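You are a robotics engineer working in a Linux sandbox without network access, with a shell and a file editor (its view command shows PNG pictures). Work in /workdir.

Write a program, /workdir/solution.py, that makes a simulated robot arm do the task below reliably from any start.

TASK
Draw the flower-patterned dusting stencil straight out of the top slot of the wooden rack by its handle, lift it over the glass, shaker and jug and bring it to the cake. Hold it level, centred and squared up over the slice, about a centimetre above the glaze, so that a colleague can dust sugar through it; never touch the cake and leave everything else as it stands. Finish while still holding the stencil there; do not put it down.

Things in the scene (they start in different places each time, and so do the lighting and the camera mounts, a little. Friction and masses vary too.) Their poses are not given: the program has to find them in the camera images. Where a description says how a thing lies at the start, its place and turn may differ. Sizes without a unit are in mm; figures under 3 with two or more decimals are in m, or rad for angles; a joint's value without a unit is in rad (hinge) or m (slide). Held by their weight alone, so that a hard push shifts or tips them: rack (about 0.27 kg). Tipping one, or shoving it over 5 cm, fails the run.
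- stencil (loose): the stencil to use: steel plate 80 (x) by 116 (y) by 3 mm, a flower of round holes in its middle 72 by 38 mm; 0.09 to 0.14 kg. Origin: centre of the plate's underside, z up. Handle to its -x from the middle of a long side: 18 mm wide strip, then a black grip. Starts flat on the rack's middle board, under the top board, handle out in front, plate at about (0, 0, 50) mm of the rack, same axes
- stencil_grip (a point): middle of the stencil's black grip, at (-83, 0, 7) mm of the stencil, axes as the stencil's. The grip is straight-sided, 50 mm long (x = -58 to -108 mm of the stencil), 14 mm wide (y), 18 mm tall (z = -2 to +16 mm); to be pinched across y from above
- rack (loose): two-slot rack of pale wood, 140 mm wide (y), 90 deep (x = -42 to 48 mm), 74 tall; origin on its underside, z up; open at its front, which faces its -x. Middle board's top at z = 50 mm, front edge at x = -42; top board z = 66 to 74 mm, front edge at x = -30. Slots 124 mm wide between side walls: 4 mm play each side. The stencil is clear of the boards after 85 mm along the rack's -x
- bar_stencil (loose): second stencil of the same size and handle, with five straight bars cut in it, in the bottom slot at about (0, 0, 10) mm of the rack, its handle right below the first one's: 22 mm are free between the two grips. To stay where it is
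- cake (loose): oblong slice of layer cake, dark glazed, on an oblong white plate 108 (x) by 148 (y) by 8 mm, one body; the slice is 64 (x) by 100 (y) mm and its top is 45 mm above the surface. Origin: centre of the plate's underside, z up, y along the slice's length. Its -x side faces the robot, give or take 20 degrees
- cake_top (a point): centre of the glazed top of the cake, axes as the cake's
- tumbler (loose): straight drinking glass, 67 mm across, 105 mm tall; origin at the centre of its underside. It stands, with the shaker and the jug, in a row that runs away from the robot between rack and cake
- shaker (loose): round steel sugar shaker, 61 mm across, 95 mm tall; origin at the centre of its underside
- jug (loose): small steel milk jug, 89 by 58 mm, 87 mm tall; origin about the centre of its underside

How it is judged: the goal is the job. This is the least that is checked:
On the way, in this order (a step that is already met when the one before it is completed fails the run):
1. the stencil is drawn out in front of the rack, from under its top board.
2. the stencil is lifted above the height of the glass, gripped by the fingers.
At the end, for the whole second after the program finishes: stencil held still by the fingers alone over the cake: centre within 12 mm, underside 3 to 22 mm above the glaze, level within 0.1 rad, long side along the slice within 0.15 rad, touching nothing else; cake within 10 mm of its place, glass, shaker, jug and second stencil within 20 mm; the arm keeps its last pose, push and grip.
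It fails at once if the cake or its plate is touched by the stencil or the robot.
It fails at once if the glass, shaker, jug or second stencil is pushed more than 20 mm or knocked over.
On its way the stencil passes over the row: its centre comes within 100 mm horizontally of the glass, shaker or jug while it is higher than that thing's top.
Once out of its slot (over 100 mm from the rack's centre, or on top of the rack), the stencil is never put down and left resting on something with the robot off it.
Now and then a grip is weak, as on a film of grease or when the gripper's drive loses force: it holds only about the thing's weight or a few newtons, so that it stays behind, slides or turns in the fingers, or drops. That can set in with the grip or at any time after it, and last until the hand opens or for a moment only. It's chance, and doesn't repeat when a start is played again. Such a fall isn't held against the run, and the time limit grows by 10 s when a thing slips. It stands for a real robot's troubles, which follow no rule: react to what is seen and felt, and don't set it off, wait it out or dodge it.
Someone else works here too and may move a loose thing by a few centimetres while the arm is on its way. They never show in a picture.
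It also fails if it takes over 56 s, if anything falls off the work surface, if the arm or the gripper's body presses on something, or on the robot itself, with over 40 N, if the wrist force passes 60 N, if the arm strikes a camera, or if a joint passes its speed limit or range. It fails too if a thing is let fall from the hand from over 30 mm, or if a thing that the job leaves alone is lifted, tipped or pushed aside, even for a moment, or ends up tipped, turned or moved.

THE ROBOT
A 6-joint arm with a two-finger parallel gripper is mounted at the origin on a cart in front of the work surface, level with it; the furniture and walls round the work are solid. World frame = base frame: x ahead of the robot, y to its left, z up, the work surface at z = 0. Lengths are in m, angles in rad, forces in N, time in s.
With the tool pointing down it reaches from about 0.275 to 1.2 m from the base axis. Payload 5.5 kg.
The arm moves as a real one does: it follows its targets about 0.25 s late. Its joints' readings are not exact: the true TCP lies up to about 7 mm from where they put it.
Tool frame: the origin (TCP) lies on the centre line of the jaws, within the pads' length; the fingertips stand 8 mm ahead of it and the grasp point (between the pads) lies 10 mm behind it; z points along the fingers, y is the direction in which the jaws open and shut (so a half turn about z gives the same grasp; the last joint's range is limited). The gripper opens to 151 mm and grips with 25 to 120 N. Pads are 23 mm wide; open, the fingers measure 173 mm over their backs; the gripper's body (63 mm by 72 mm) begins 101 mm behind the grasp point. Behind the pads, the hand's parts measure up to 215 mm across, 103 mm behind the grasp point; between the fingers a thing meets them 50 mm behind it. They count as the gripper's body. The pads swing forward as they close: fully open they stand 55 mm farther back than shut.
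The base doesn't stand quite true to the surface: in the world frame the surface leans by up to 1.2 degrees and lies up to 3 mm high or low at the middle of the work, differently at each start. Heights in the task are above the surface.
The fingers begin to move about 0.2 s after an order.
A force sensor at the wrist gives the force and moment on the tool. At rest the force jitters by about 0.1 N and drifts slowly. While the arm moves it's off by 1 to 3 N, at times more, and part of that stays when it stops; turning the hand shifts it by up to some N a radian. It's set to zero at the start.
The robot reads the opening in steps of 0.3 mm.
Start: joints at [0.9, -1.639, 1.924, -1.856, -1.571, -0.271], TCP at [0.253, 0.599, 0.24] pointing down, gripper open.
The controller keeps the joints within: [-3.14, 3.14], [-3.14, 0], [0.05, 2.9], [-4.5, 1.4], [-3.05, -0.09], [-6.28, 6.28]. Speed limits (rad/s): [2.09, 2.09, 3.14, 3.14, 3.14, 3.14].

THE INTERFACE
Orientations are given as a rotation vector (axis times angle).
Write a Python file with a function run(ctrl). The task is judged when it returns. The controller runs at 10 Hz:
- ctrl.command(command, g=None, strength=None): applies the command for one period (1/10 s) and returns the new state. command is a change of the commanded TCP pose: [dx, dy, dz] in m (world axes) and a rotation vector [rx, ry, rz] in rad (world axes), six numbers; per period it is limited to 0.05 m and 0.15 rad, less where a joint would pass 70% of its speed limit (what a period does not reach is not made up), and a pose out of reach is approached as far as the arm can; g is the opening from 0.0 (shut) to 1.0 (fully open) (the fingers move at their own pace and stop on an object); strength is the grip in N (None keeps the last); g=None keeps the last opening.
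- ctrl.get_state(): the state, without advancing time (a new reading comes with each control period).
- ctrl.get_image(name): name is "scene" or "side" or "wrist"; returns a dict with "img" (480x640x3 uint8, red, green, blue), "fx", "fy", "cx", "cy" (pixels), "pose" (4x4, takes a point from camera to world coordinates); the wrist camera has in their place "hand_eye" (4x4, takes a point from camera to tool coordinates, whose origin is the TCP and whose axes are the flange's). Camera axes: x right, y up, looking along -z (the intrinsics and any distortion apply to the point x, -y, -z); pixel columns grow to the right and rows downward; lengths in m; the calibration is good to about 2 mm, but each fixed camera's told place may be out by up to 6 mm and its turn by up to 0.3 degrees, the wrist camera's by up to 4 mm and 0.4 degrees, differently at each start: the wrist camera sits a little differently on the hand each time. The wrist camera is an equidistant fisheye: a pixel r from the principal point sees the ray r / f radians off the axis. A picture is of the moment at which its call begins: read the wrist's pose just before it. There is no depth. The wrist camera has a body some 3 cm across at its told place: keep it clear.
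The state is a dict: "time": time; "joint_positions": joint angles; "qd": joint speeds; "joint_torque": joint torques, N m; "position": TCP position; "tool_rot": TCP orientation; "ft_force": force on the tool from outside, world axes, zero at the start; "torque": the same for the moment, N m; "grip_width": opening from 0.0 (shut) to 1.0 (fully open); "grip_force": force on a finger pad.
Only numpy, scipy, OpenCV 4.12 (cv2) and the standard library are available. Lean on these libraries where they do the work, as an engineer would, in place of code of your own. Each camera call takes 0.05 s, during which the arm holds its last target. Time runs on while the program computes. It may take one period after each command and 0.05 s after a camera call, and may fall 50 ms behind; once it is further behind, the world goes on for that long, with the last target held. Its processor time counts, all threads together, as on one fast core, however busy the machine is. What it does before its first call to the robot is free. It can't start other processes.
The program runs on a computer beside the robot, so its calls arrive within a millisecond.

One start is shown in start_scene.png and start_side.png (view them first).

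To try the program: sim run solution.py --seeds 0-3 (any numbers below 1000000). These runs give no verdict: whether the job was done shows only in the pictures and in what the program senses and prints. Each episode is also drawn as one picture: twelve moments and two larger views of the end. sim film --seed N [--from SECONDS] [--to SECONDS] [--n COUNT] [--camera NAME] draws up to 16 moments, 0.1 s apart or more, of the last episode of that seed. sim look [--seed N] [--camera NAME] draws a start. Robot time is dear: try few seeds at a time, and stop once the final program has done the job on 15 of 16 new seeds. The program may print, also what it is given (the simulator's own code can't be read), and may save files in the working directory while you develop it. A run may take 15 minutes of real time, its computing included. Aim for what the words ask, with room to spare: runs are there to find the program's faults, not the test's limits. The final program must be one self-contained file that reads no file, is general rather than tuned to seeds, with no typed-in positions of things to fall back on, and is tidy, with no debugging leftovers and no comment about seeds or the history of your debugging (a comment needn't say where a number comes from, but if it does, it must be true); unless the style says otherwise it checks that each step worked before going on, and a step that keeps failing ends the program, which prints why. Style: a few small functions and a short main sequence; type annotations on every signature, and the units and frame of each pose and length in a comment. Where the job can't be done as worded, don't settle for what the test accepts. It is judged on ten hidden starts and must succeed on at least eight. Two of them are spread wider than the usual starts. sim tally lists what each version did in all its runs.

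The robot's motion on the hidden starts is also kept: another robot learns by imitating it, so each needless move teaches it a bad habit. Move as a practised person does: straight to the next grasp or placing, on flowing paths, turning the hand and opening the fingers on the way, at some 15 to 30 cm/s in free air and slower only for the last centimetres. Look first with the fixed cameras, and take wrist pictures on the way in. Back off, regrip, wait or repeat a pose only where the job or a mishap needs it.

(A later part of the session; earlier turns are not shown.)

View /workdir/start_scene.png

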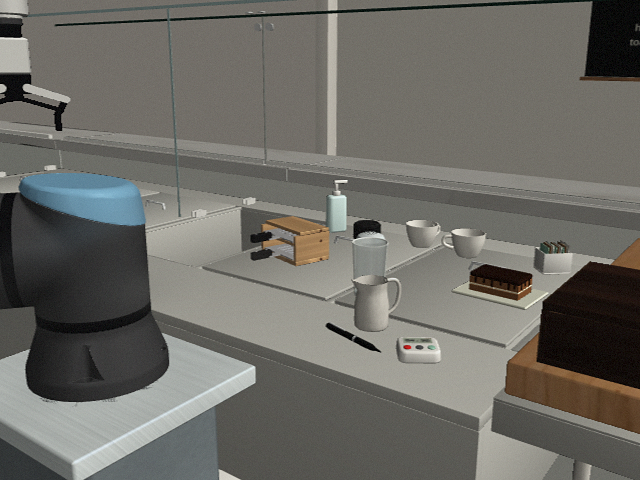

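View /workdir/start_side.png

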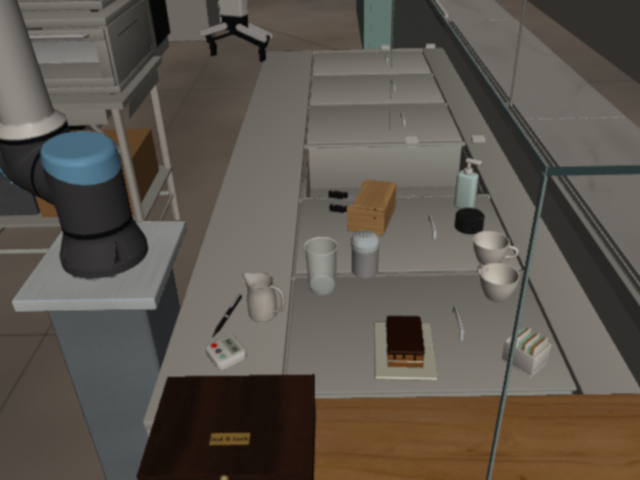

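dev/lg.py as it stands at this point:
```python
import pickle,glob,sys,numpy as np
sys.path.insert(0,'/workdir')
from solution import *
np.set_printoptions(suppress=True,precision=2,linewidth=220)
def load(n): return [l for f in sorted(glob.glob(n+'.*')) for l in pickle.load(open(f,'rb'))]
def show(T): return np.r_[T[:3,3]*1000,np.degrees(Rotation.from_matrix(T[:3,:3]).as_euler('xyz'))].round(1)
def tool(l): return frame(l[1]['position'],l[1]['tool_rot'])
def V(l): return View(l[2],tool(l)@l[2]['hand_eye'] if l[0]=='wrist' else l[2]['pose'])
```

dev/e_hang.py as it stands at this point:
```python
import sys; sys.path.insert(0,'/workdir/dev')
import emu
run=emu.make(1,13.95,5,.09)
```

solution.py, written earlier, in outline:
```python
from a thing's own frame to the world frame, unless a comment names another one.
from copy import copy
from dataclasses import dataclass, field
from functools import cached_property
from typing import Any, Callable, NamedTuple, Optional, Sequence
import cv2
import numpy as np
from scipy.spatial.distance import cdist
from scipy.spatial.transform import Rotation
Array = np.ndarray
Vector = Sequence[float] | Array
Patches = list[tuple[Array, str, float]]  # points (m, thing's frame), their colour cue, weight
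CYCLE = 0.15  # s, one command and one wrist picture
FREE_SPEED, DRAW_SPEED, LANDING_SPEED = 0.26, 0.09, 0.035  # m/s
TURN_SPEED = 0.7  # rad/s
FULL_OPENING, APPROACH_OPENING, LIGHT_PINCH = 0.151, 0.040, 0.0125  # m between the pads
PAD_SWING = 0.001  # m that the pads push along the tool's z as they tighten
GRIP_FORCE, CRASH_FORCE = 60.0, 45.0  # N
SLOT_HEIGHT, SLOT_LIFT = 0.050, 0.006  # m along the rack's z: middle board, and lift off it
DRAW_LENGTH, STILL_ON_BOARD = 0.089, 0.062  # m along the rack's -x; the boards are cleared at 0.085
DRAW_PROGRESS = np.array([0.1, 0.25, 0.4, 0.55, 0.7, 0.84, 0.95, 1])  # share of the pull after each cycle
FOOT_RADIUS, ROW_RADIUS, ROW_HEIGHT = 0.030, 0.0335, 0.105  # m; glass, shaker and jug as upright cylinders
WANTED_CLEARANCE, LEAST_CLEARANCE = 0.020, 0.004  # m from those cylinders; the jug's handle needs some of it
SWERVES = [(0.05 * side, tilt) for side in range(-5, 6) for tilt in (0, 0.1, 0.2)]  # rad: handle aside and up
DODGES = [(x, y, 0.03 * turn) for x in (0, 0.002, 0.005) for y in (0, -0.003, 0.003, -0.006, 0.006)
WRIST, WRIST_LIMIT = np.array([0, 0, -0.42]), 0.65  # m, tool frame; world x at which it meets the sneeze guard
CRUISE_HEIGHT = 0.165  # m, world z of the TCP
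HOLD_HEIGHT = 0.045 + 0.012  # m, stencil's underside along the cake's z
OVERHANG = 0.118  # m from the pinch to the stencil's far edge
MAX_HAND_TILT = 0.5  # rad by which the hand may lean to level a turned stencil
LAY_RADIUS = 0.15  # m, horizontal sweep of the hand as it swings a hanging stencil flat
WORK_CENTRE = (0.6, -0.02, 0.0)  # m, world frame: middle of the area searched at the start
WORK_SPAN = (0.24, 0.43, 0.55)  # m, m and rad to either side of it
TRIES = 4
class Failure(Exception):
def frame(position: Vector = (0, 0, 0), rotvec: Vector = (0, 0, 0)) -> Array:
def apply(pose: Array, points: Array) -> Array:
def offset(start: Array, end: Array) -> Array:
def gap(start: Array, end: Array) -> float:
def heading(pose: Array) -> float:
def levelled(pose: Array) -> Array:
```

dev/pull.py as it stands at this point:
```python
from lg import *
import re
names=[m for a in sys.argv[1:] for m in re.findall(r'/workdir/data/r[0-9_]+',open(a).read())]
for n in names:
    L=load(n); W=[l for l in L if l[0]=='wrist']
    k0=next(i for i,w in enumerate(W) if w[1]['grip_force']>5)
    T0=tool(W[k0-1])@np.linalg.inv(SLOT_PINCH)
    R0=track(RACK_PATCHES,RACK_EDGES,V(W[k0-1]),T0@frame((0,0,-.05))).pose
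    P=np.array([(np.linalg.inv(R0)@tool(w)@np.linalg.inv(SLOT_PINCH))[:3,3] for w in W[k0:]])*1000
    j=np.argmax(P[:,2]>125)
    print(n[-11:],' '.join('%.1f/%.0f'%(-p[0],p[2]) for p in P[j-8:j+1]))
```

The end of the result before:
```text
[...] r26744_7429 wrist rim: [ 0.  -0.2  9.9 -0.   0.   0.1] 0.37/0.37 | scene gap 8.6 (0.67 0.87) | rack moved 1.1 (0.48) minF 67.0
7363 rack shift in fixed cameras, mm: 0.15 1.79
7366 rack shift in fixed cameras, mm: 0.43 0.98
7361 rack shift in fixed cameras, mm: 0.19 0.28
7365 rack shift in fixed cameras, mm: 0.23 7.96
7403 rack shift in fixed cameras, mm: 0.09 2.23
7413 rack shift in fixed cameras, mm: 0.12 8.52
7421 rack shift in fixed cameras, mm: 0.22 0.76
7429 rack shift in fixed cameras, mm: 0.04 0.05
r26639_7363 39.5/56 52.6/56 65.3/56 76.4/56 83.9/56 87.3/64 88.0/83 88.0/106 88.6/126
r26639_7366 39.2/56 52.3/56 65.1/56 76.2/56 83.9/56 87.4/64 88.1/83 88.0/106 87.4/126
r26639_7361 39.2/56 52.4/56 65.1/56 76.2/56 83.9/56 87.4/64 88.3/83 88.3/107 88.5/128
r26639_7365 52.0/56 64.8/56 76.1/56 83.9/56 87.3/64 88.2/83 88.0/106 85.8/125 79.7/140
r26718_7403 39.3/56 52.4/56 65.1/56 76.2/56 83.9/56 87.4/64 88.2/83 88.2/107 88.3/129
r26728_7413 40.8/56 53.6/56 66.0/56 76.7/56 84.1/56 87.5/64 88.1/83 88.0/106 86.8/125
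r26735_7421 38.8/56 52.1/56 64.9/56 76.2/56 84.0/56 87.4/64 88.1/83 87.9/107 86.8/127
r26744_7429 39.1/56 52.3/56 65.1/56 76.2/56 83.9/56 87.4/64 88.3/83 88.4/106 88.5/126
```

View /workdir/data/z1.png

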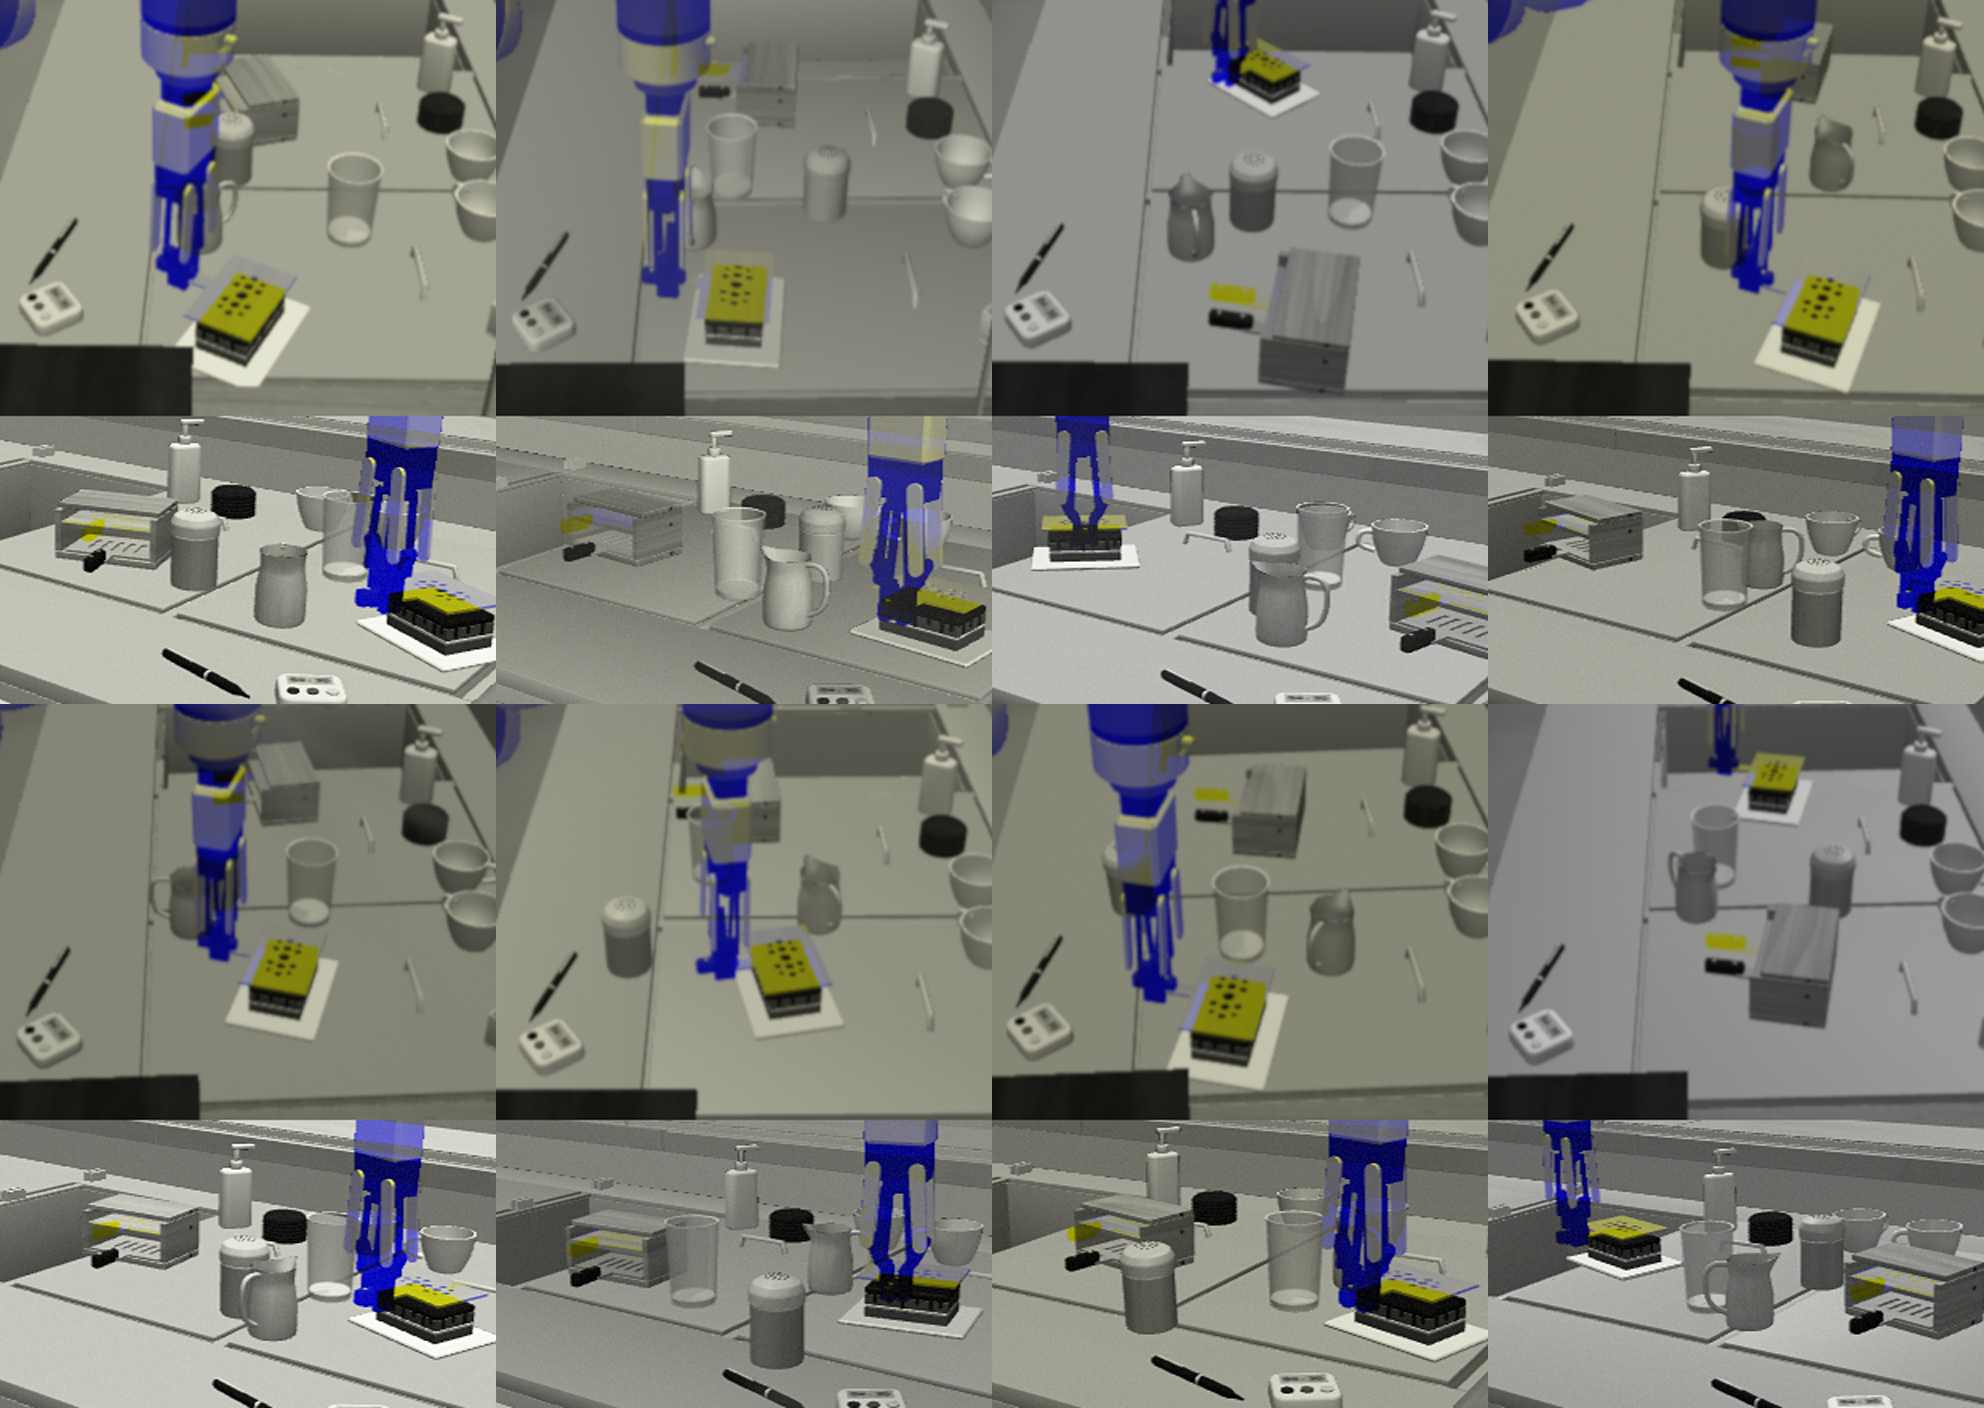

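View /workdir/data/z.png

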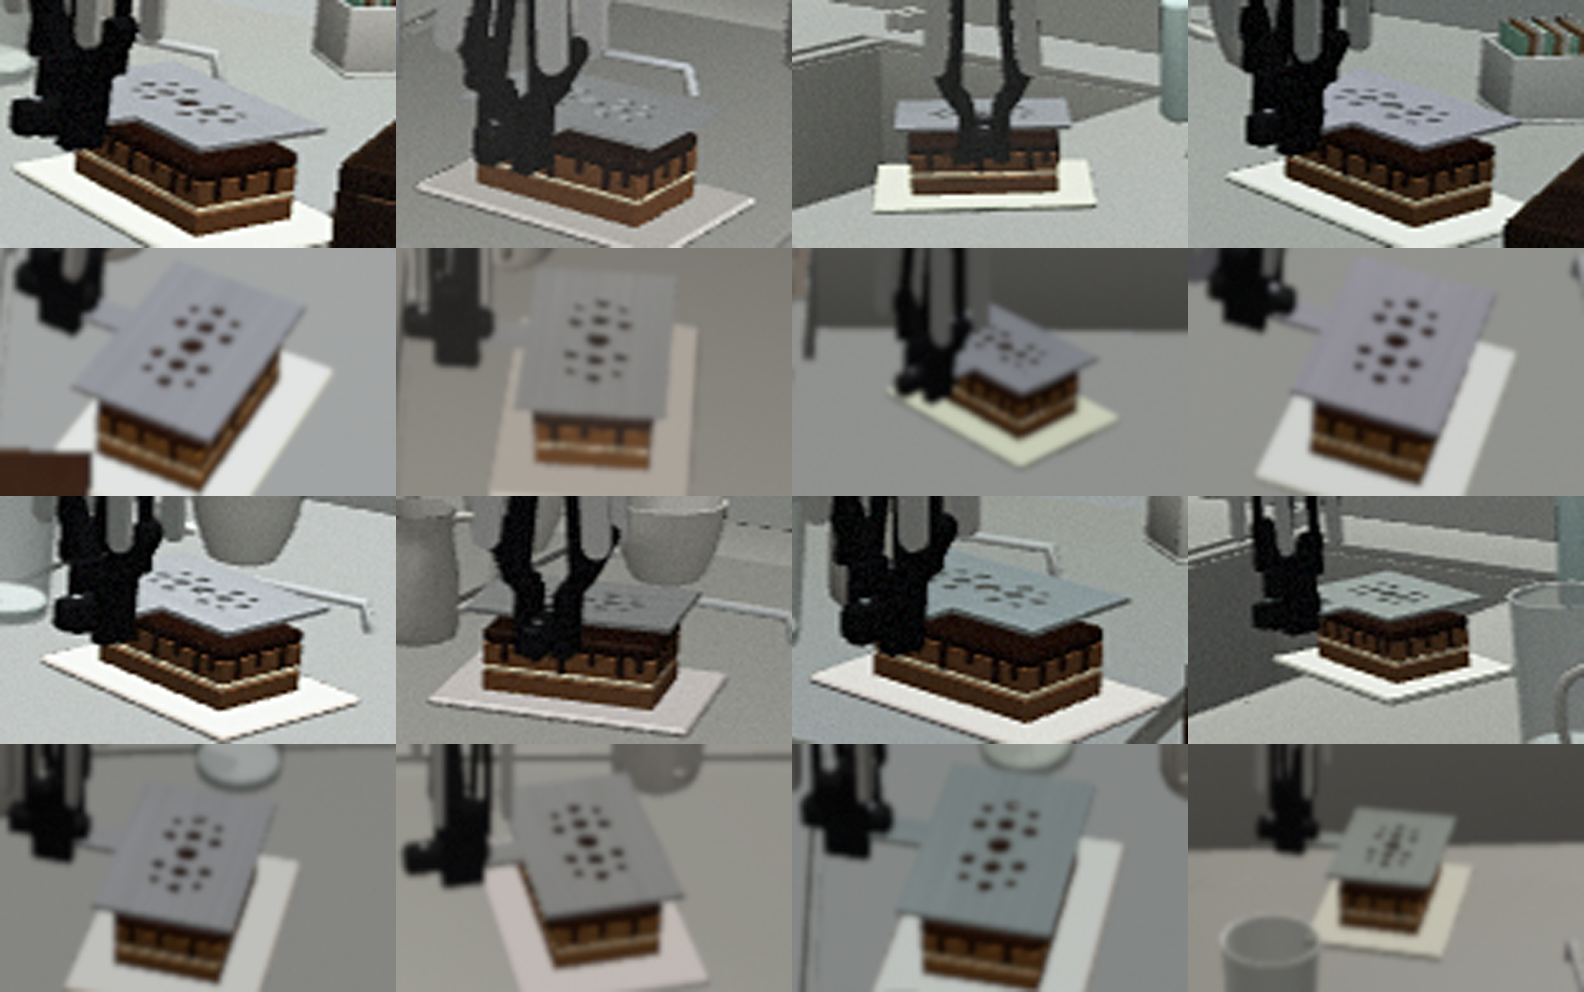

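```bash
cd /workdir && cat > dev/slip.py <<'E'
from lg import *
import solution as S
class Rp:
    def __init__(s,L): s.L=L; s.i=0
    def get_state(s): return s.L[0][1]
    def nxt(s,k):
        l=s.L[s.i]; s.i+=1; assert l[0]==k,(l[0],k); return l
    def command(s,*a,**k): return s.nxt('cmd')[1]
    def get_image(s,n): return s.nxt(n)[2]
o=S.draws_freely
def d(arm,scene,grip,sag):
    r=o(arm,scene,grip,sag); rack=fit(RACK_EDGES,[arm.view],scene.rack,SLID_ONLY); sl=offset(grip.first@PIVOT,grip.held@PIVOT)
    print('%.2f'%arm.state['time'],r,'F%.0f w%.1f'%(arm.state['grip_force'],arm.width*1e3),'seen',grip.seen,'slip',(sl[:3]*1e3).round(1),'%.3f'%sl[4],'rack %.2f/%.2f %.1f'%(rack.matched,rack.shown,gap(rack.pose,scene.rack)*1e3),show(np.linalg.inv(scene.rack)@arm.tool)[:3],np.round(arm.state['ft_force'],1)); return r
S.draws_freely=d; S.run(Rp(load(sys.argv[1])))
E
python3 dev/slip.py data/r26639_7361; python3 dev/slip.py data/r26639_7366
```

```text
6.17 True F60 w10.9 seen True slip [-0.1  0.3 -0.1] 0.009 rack 0.97/1.00 0.1 [-77.6  -2.3  48.6] [-1.  -0.4  4.9]
6.33 True F61 w10.9 seen True slip [-0.1  0.4  0. ] 0.008 rack 0.97/1.00 0.0 [-77.5  -2.3  49.1] [ 0.3 -0.4  0.4]
6.47 False F13 w14.5 seen True slip [ 0.1  0.5 -0.4] -0.001 rack 0.96/1.00 0.1 [-77.6  -2.2  51.1] [ 0.  -0.7 -1. ]
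The stencil slips in the rack; gripping it again.
7.97 True F60 w10.9 seen True slip [0.  0.2 0.2] 0.013 rack 0.97/1.00 0.1 [-77.7  -2.6  48.6] [-1.6 -0.2  4.4]
8.12 True F61 w10.9 seen True slip [0.1 0.2 0.3] 0.015 rack 0.98/1.00 0.1 [-77.7  -2.6  49.1] [-0.  -0.2 -1. ]
8.28 False F8 w15.1 seen True slip [ 0.3  0.3 -0.2] 0.007 rack 0.96/1.00 0.1 [-77.8  -2.6  51.1] [ 0.2  0.3 -0.5]
The stencil slips in the rack; gripping it again.
9.78 True F60 w10.9 seen True slip [0.  0.2 0.2] 0.013 rack 0.97/1.00 0.1 [-77.9  -3.2  48.7] [-1.1  0.9  4.5]
9.93 True F61 w10.9 seen True slip [0.1 0.2 0.1] 0.012 rack 0.97/1.00 0.0 [-77.8  -3.2  49.1] [ 0.6  0.7 -0.5]
10.07 False F15 w14.2 seen True slip [ 0.3  0.3 -0.1] 0.004 rack 0.96/1.00 0.1 [-77.9  -3.1  51.2] [ 0.2 -0.2 -0.9]
The stencil slips in the rack; gripping it again.
11.57 True F59 w10.9 seen True slip [0.1 0.1 0. ] 0.020 rack 0.95/1.00 0.2 [-78.1  -3.8  48.7] [-1.4  1.   4.8]
11.72 True F61 w10.9 seen True slip [0.2 0.2 0. ] 0.024 rack 0.97/1.00 0.2 [-78.1  -3.7  49.2] [ 0.4  0.7 -0.9]
11.88 True F61 w10.9 seen True slip [ 0.6  0.2 -0.8] 0.027 rack 0.95/1.00 0.2 [-78.2  -3.7  51.2] [ 0.2  0.7 -1. ]
12.03 True F61 w10.9 seen True slip [ 1.   0.2 -1.6] 0.031 rack 0.97/1.00 0.2 [-78.2  -3.6  52.9] [-0.1  0.4 -0.6]
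12.18 True F61 w10.9 seen True slip [0.  0.2 0.1] 0.027 rack 0.97/1.00 0.2 [-78.5  -3.6  53.7] [ 0.8  0.1 -0.8]
12.32 True F61 w10.9 seen True slip [-0.2  0.2  0.8] 0.011 rack 0.97/1.00 0.2 [-82.9  -1.9  53.9] [ 0.6 -0.8 -1.3]
12.47 True F61 w10.9 seen True slip [-0.4  0.2  1.1] 0.000 rack 0.97/1.00 0.3 [-92.3  -0.7  53.9] [ 1. -0. -2.]
12.62 True F61 w10.9 seen True slip [-0.4  0.1  1. ] -0.004 rack 0.64/0.68 0.4 [-104.3   -0.3   54. ] [-0.1  0.4 -1.6]
12.78 True F61 w10.9 seen True slip [-0.3  0.1  0.9] -0.006 rack 0.62/0.63 0.5 [-117.2   -0.2   54. ] [ 1.5 -1.  -0.9]
12.93 True F61 w10.9 seen True slip [-0.3  0.1  0.8] -0.007 rack 0.55/0.56 0.6 [-130.3   -0.1   54. ] [ 0.5 -1.2 -0.3]
13.07 True F61 w10.9 seen True slip [-0.4  0.1  1.1] -0.003 rack 0.47/0.50 0.8 [-143.1   -0.1   54. ] [ 0.5  0.3 -0.6]
13.22 True F61 w10.9 seen True slip [-0.3  0.2  1. ] -0.005 rack 0.44/0.44 1.0 [-154.2   -0.1   54. ] [-0.5 -0.1 -0.2]
Holding the stencil over the cake.
4.43 True F62 w11.2 seen True slip [0.1 0.6 0.2] 0.017 rack 0.96/1.00 0.1 [-78.8   2.6  48.7] [-1.7 -0.1  4. ]
4.58 True F61 w11.2 seen True slip [0.1 0.7 0.3] 0.018 rack 0.96/1.00 0.0 [-78.8   2.5  49.1] [-0.9 -0.4 -0.9]
4.73 True F61 w11.2 seen True slip [-0.1  0.7  0.7] 0.010 rack 0.96/1.00 0.1 [-79.    2.5  51.2] [-0.7  0.2 -0.8]
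4.88 True F63 w10.6 seen True slip [-0.3  0.8  3.4] -0.002 rack 0.96/1.00 0.1 [-78.8   2.6  53. ] [-2.  -0.3  2.5]
5.03 True F62 w10.6 seen True slip [-0.3  0.8  3.5] -0.012 rack 0.96/1.00 0.1 [-78.8   2.5  54. ] [-0.3  0.1  1.1]
5.18 True F62 w10.6 seen True slip [-0.6  0.8  4. ] -0.023 rack 0.96/1.00 0.1 [-83.4   1.3  54.1] [ 0.8 -0.3  1.5]
5.33 True F62 w10.6 seen True slip [-0.7  0.7  4.1] -0.027 rack 0.96/1.00 0.0 [-92.7   0.5  54.2] [ 0.5 -0.1  0.7]
5.48 False F62 w10.6 seen True slip [-0.8  0.8  4.3] -0.028 rack 0.61/0.68 0.1 [-104.5    0.2   54.2] [0.1 0.5 0.4]
The stencil slips in the rack; gripping it again.
7.88 True F62 w11.2 seen True slip [-0.   0.4  0.3] 0.020 rack 0.95/1.00 0.0 [-78.1   1.9  48.9] [-1.6 -0.1  3.2]
8.03 True F61 w11.2 seen True slip [0.  0.4 0.4] 0.023 rack 0.95/1.00 0.0 [-78.1   1.9  49.4] [-0.3 -0.4 -1. ]
8.18 True F61 w11.2 seen True slip [ 0.3  0.4 -0.2] 0.027 rack 0.96/1.00 0.1 [-78.2   1.9  51.4] [-1.   0.2 -1. ]
8.33 True F61 w11.2 seen True slip [0.2 0.5 0.1] 0.028 rack 0.97/1.00 0.1 [-78.2   2.   53.1] [-0.6 -0.2 -0.9]
8.48 True F61 w11.2 seen True slip [0.2 0.5 0.1] 0.024 rack 0.97/1.00 0.0 [-78.4   1.9  53.9] [-0.7 -0.3 -0.9]
8.63 True F61 w11.2 seen True slip [-0.3  0.5  1.1] 0.010 rack 0.97/1.00 0.0 [-82.9   1.   54. ] [ 0.  -0.3 -0.5]
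8.78 True F61 w11.2 seen True slip [-0.4  0.5  1.2] 0.005 rack 0.96/1.00 0.1 [-92.3   0.4  54. ] [-0.4 -0.1 -0.8]
8.93 True F61 w11.2 seen True slip [-0.5  0.5  1.4] 0.005 rack 0.62/0.68 0.1 [-104.3    0.1   54. ] [-0.2  0.4 -1. ]
9.08 True F61 w11.2 seen True slip [-0.4  0.5  1.3] 0.005 rack 0.59/0.63 0.0 [-117.2    0.    54. ] [-1.  -1.  -0.1]
9.23 True F61 w11.2 seen True slip [-0.4  0.5  1.2] 0.005 rack 0.52/0.56 0.1 [-130.3    0.    54.1] [-0.4  0.8 -0.2]
9.38 True F61 w11.2 seen True slip [-0.4  0.5  1.3] 0.005 rack 0.45/0.50 0.2 [-143.1    0.    54.1] [-2.4  0.1 -1.2]
9.53 True F61 w11.2 seen True slip [-0.4  0.5  1.3] 0.006 rack 0.44/0.44 0.6 [-154.3    0.    54. ] [-1.2 -0.  -1. ]
Holding the stencil over the cake.
```

```bash
cd /workdir && md5sum solution.py; sim run solution.py --seeds 124; sim run dev/e_hang.py --seeds 3 > data/o.txt 2>&1; cat data/o.txt; python3 dev/sum.py data/o.txt; sim tally | tail -30; grep -n -i "seed\|debug\|open(" solution.py
```

```text
246e54d672ad04bf8f933207db2afe8b  solution.py
seed 124: ran (13.07 s, 0.12 s of it while the program computed)
  peaks (forces smoothed over 0.04 s; joint_speed as a share of its limit): {'wrist_N': 3.91, 'joint_speed': 0.32}
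  printed:
    Holding the stencil over the cake.
seed 124 drawn, picture: /workdir/pics/film_113_124.png
1 run
seed 3: ran (24.18 s, 0.18 s of it while the program computed)
  peaks (forces smoothed over 0.04 s; joint_speed as a share of its limit): {'wrist_N': 2.74, 'joint_speed': 0.31}
  printed:
    /workdir/data/r26919_7594
    emulated loosening at 8.15 [ 0.468 -0.299  0.093]
    The stencil has slipped from the grip; picking it up again.
    The stencil has slipped from the grip; picking it up again.
    The stencil has slipped from the grip; picking it up again.
    The stencil has slipped from the grip; picking it up again.
    Stopped: the stencil keeps slipping on its way to the cake.
    end t 22.33
seed 3 drawn, picture: /workdir/pics/film_114_3.png
1 run
r26919_7594 wrist rim: [ 1.5 -1.1 11.3  8.7  5.5  0.3] 0.05/0.31 | scene gap 10.5 (0.17 0.50) | rack moved 0.1 (0.49) minF 0.0
versions 1-10: 63 runs
version 11, dev/e_weak.py: 1 runs, on seeds 6; peak wrist force 12 N, highest fall 2 mm, largest shift of a thing to be left alone 0 mm
version 12, dev/e_hang.py: 1 runs, on seeds 0; peak wrist force 7 N, highest fall 0 mm, largest shift of a thing to be left alone 0 mm
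version 13, dev/e_hang.py: 5 runs, on seeds 0,3; peak wrist force 15 N, highest fall 42 mm, largest shift of a thing to be left alone 0 mm
version 14, dev/e_brief.py: 2 runs, on seeds 3; peak wrist force 13 N, highest fall 2 mm, largest shift of a thing to be left alone 16 mm
version 15, dev/e_weak.py: 2 runs, on seeds 6,12; peak wrist force 13 N, highest fall 1 mm, largest shift of a thing to be left alone 0 mm
version 16, dev/e_out.py: 1 runs, on seeds 9; peak wrist force 13 N, highest fall 4 mm, largest shift of a thing to be left alone 1 mm
version 17, dev/e_slot.py: 1 runs, on seeds 8; peak wrist force 4 N, highest fall 0 mm, largest shift of a thing to be left alone 0 mm
version 18, dev/e_moved.py: 2 runs, on seeds 11; peak wrist force 4 N, highest fall 0 mm, largest shift of a thing to be left alone 0 mm
version 19, dev/e_late.py: 2 runs, on seeds 3,269; peak wrist force 4 N, highest fall 0 mm, largest shift of a thing to be left alone 0 mm
version 20, dev/probe2.py: 14 runs, on seeds 213,215,217,227-228,230-231,243,252-254,263,293,295; peak wrist force 0 N, highest fall 0 mm, largest shift of a thing to be left alone 0 mm
version 21, dev/rec.py: 19 runs, on seeds 108-123,229,257,286; peak wrist force 10 N, highest fall 0 mm, largest shift of a thing to be left alone 0 mm
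version 22, solution.py as it stands: 1 runs, on seeds 124; peak wrist force 4 N, highest fall 0 mm, largest shift of a thing to be left alone 0 mm
```

```bash
cd /workdir && cat > dev/slip2.py <<'E'
from lg import *
import solution as S
exec(open('dev/slip.py').read().split('o=S.draws')[0].split('import solution as S')[1])
t0=float(sys.argv[2])
m=S.Grip.measure
def me(g,cover=None):
    r=m(g,cover); a=g.arm
    if a.state['time']>t0:
        sl=offset(g.first@PIVOT,g.held@PIVOT) if hasattr(g,'first') else np.zeros(6)
        print('%.2f'%a.state['time'],sys._getframe(1).f_code.co_name,r,'F%.0f w%.1f'%(a.state['grip_force'],a.width*1e3),'droop %.2f'%g.droop,(sl[:3]*1e3).round(1),'sten',show(g.stencil),'tcp',show(a.tool@frame(rotvec=(np.pi,0,0))),np.round(a.state['ft_force'],1))
    return r
S.Grip.measure=me; S.run(Rp(load(sys.argv[1])))
E
python3 dev/slip2.py data/r26919_7594 8 | tr -s ' ' | cut -c1-190
```

View /workdir/pics/film_114_3.png

View /workdir/pics/film_113_124.png

```text
8.10 firm True F62 w10.3 droop -0.02 [-0.1 0.5 0.7] sten [ 546.3 -295.1 87.8 0.2 -1.5 3.2] tcp [ 468.3 -298.9 85.4 0.1 -0.3 3.1] [ 0.2 -0.5 -1.9]
8.25 firm True F62 w10.3 droop -0.02 [-0.1 0.5 0.7] sten [ 546.2 -295.1 110.9 0.2 -1.5 3.1] tcp [ 468.2 -298.8 108.5 0. -0.3 3. ] [-1. -0.5 -1.6]
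8.40 firm True F16 w14.0 droop 0.01 [ 0.1 0.5 -0.1] sten [ 546.3 -291. 129. 0.2 0.6 2. ] tcp [ 468.3 -293.1 128.7 0. -0.2 1.8] [-0.7 -3.5 0.3]
8.40 steady_aloft True F16 w14.0 droop 0.02 [ 0.2 0.5 -0.3] sten [ 546.3 -291. 129. 0.2 0.7 2. ] tcp [ 468.3 -293.1 128.7 0. -0.2 1.8] [-0.7 -3.5 0.3]
8.55 steady_aloft False F14 w14.0 droop 0.02 [ 0.2 0.5 -0.3] sten [ 546.7 -280.8 144.2 0.2 1. -0.9] tcp [ 468.6 -279.1 144.2 0.1 0. -1. ] [ 0.7 0.2 -2.5]
8.70 steady_aloft False F0 w14.0 droop 1.47 [16.3 0.5 -2.8] sten [ 485.6 -271.6 89.6 0.1 84.4 -2.5] tcp [ 468.6 -270.2 157.1 0. 0.2 -2.8] [-0. 0.4 -1.3]
The stencil has slipped from the grip; picking it up again.
14.78 __init__ True F0 w39.9 droop -0.00 [0. 0. 0.] sten [ 358.3 -246.9 7.2 8.7 5.1 169.2] tcp [ 433.9 -259.5 27. 8.8 5.3 169.2] [-0.7 -0.3 -0.7]
15.83 firm True F0 w0.0 droop 0.00 [-0. 0. 0.1] sten [ 358.3 -246.9 7.4 8.7 5.3 169.2] tcp [ 433.8 -259.4 27.6 8.8 5.2 169.2] [-0.4 -0.4 -1.7]
15.83 steady_aloft True F0 w0.0 droop 0.00 [-0. 0. 0.1] sten [ 358.3 -246.9 7.4 8.7 5.3 169.2] tcp [ 433.8 -259.4 27.6 8.8 5.2 169.2] [-0.4 -0.4 -1.7]
The stencil has slipped from the grip; picking it up again.
16.88 __init__ True F0 w39.9 droop 0.01 [0. 0. 0.] sten [ 358.4 -247. 7.3 8.8 5.6 169.2] tcp [ 433.9 -259.5 28.1 8.8 5.1 169.2] [-0.5 0. -1. ]
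17.93 firm True F0 w0.0 droop -0.00 [-0.1 -0.2 -0.2] sten [ 358.3 -247. 7.4 8.8 5.3 169.2] tcp [ 433.8 -259.3 27.7 8.8 5.4 169.2] [-0.1 0.3 -1.2]
17.93 steady_aloft True F0 w0.0 droop -0.00 [-0.1 -0.3 -0.2] sten [ 358.3 -247. 7.4 8.8 5.3 169.2] tcp [ 433.8 -259.3 27.7 8.8 5.4 169.2] [-0.1 0.3 -1.2]
The stencil has slipped from the grip; picking it up again.
19.13 __init__ True F0 w39.9 droop -0.00 [0. 0. 0.] sten [ 358.3 -246.9 7.3 9. 5.2 169.2] tcp [ 433.9 -259.5 27. 8.8 5.3 169.2] [-0.2 -0.2 -0.6]
20.18 firm True F0 w0.0 droop -0.00 [ 0. -0.1 0.7] sten [ 358.3 -246.8 7.3 9.1 5.2 169.2] tcp [ 433.8 -259.2 27.7 9. 5.3 169.3] [-0.2 -0.7 -1.4]
20.18 steady_aloft True F0 w0.0 droop -0.00 [ 0. -0.1 0.9] sten [ 358.3 -246.9 7.3 9.1 5.2 169.1] tcp [ 433.8 -259.2 27.7 9. 5.3 169.3] [-0.2 -0.7 -1.4]
The stencil has slipped from the grip; picking it up again.
21.38 __init__ True F0 w39.9 droop -0.00 [0. 0. 0.] sten [ 358.3 -247. 7.2 8.9 5.1 169.2] tcp [ 433.9 -259.5 26.9 8.7 5.3 169.2] [-0.3 -0.4 -0.2]
Stopped: the stencil keeps slipping on its way to the cake.
```

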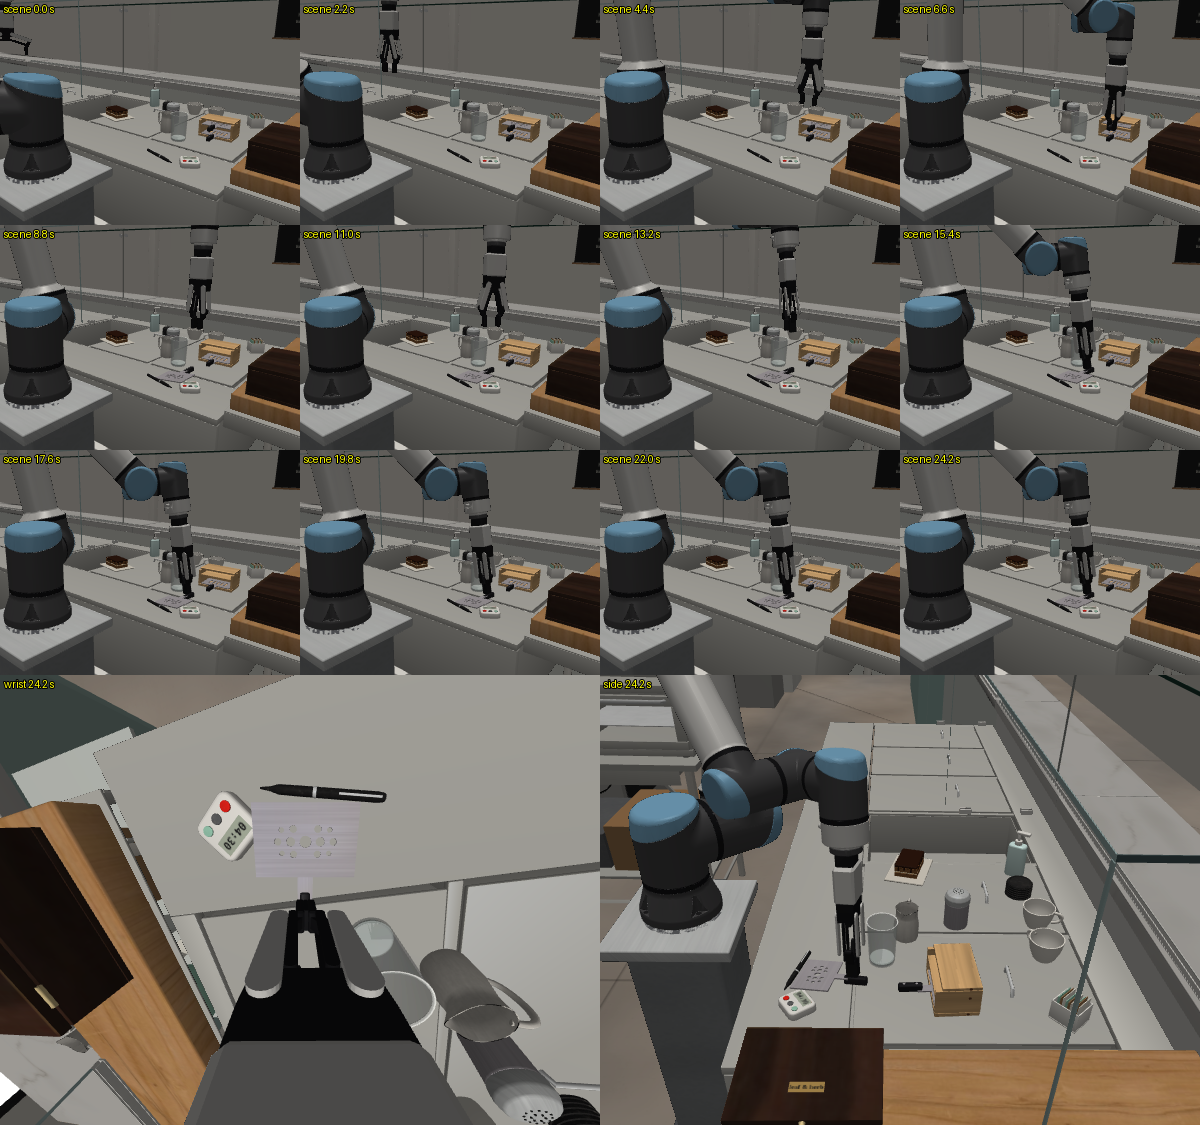

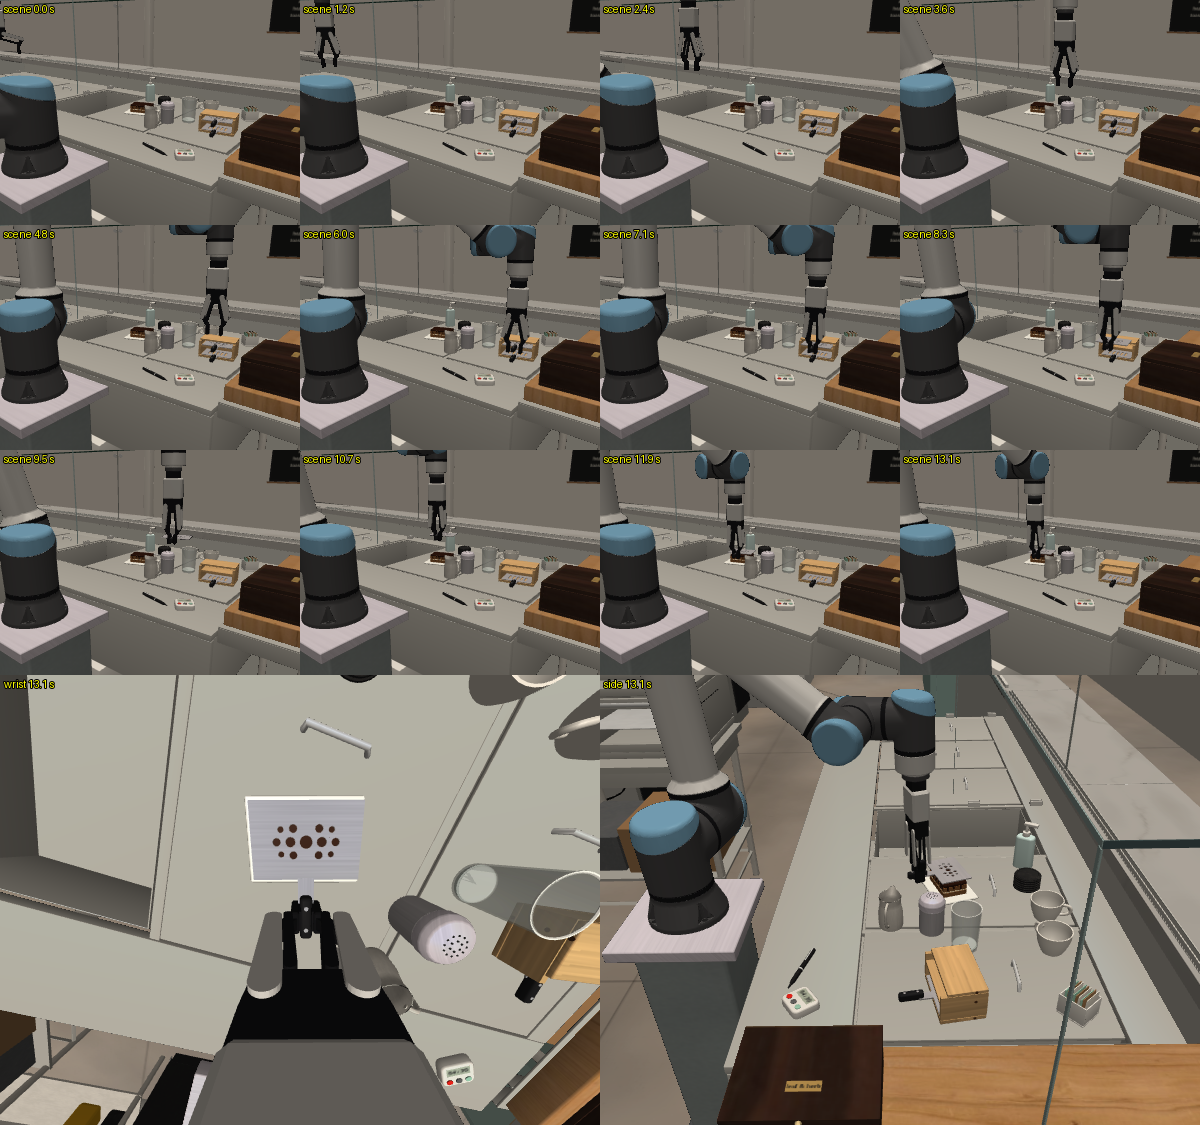

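```bash
cd /workdir && python3 - <<'E'
import sys,re; sys.path.insert(0,'dev')
from lg import *
bad=0;n=0;xs=[]
for f in re.findall(r'/workdir/data/r[0-9_]+',open('data/e.txt').read()+open('data/f.txt').read()):
    L=load(f)
    class F:
        def look(s,c): return V([l for l in L if l[0]==c][0])
    sc=survey(F())
    for near in (sc.rack@frame((-.167,0,0)),sc.cake@frame((-.078,0,0))):
        n+=1
        try: xs.append(bare_spot(sc,near)[0,3])
        except Failure: bad+=1
print(n,bad,max(xs))
E
sim tally --help; sim tally | head -5; md5sum solution.py
```

```text
32 0 0.34
usage: sim tally [-h] [program]

positional arguments:
  program

options:
  -h, --help  show this help message and exit
versions 1-10: 63 runs
version 11, dev/e_weak.py: 1 runs, on seeds 6; peak wrist force 12 N, highest fall 2 mm, largest shift of a thing to be left alone 0 mm
version 12, dev/e_hang.py: 1 runs, on seeds 0; peak wrist force 7 N, highest fall 0 mm, largest shift of a thing to be left alone 0 mm
version 13, dev/e_hang.py: 5 runs, on seeds 0,3; peak wrist force 15 N, highest fall 42 mm, largest shift of a thing to be left alone 0 mm
version 14, dev/e_brief.py: 2 runs, on seeds 3; peak wrist force 13 N, highest fall 2 mm, largest shift of a thing to be left alone 16 mm
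246e54d672ad04bf8f933207db2afe8b  solution.py
```

```bash
cd /workdir && python3 - <<'E'
import sys,re; sys.path.insert(0,'dev')
from lg import *
import sol_v_straight as O
same=0
for f in re.findall(r'/workdir/data/r[0-9_]+',open('data/e.txt').read()+open('data/f.txt').read()):
    L=load(f)
    class F:
        def look(s,c): return V([l for l in L if l[0]==c][0])
    sc=survey(F())
    for near in (sc.rack@frame((-.167,0,0)),sc.cake@frame((-.078,0,0))):
        a,b=bare_spot(sc,near),O.bare_spot(sc,near); same+=np.allclose(a,b)
        if not np.allclose(a,b): print(show(a),show(b))
print(same,'of 32 unchanged')
E
ls /workdir; sim tally dev/rec.py | tail -5
```

```text
[340.  140.    0.    0.    0.   91.7] [ 660.  -220.     0.     0.     0.    91.7]
[340.  -60.    0.    0.    0.  -91.7] [ 700.  -320.     0.     0.     0.   -68.8]
30 of 32 unchanged
data
dev
pics
solution.py
start_scene.png
start_side.png
version 18, dev/e_moved.py: 2 runs, on seeds 11; peak wrist force 4 N, highest fall 0 mm, largest shift of a thing to be left alone 0 mm
version 19, dev/e_late.py: 2 runs, on seeds 3,269; peak wrist force 4 N, highest fall 0 mm, largest shift of a thing to be left alone 0 mm
version 20, dev/probe2.py: 14 runs, on seeds 213,215,217,227-228,230-231,243,252-254,263,293,295; peak wrist force 0 N, highest fall 0 mm, largest shift of a thing to be left alone 0 mm
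version 21, dev/rec.py as it stands: 19 runs, on seeds 108-123,229,257,286; peak wrist force 10 N, highest fall 0 mm, largest shift of a thing to be left alone 0 mm
version 22, solution.py: 1 runs, on seeds 124; peak wrist force 4 N, highest fall 0 mm, largest shift of a thing to be left alone 0 mm
```

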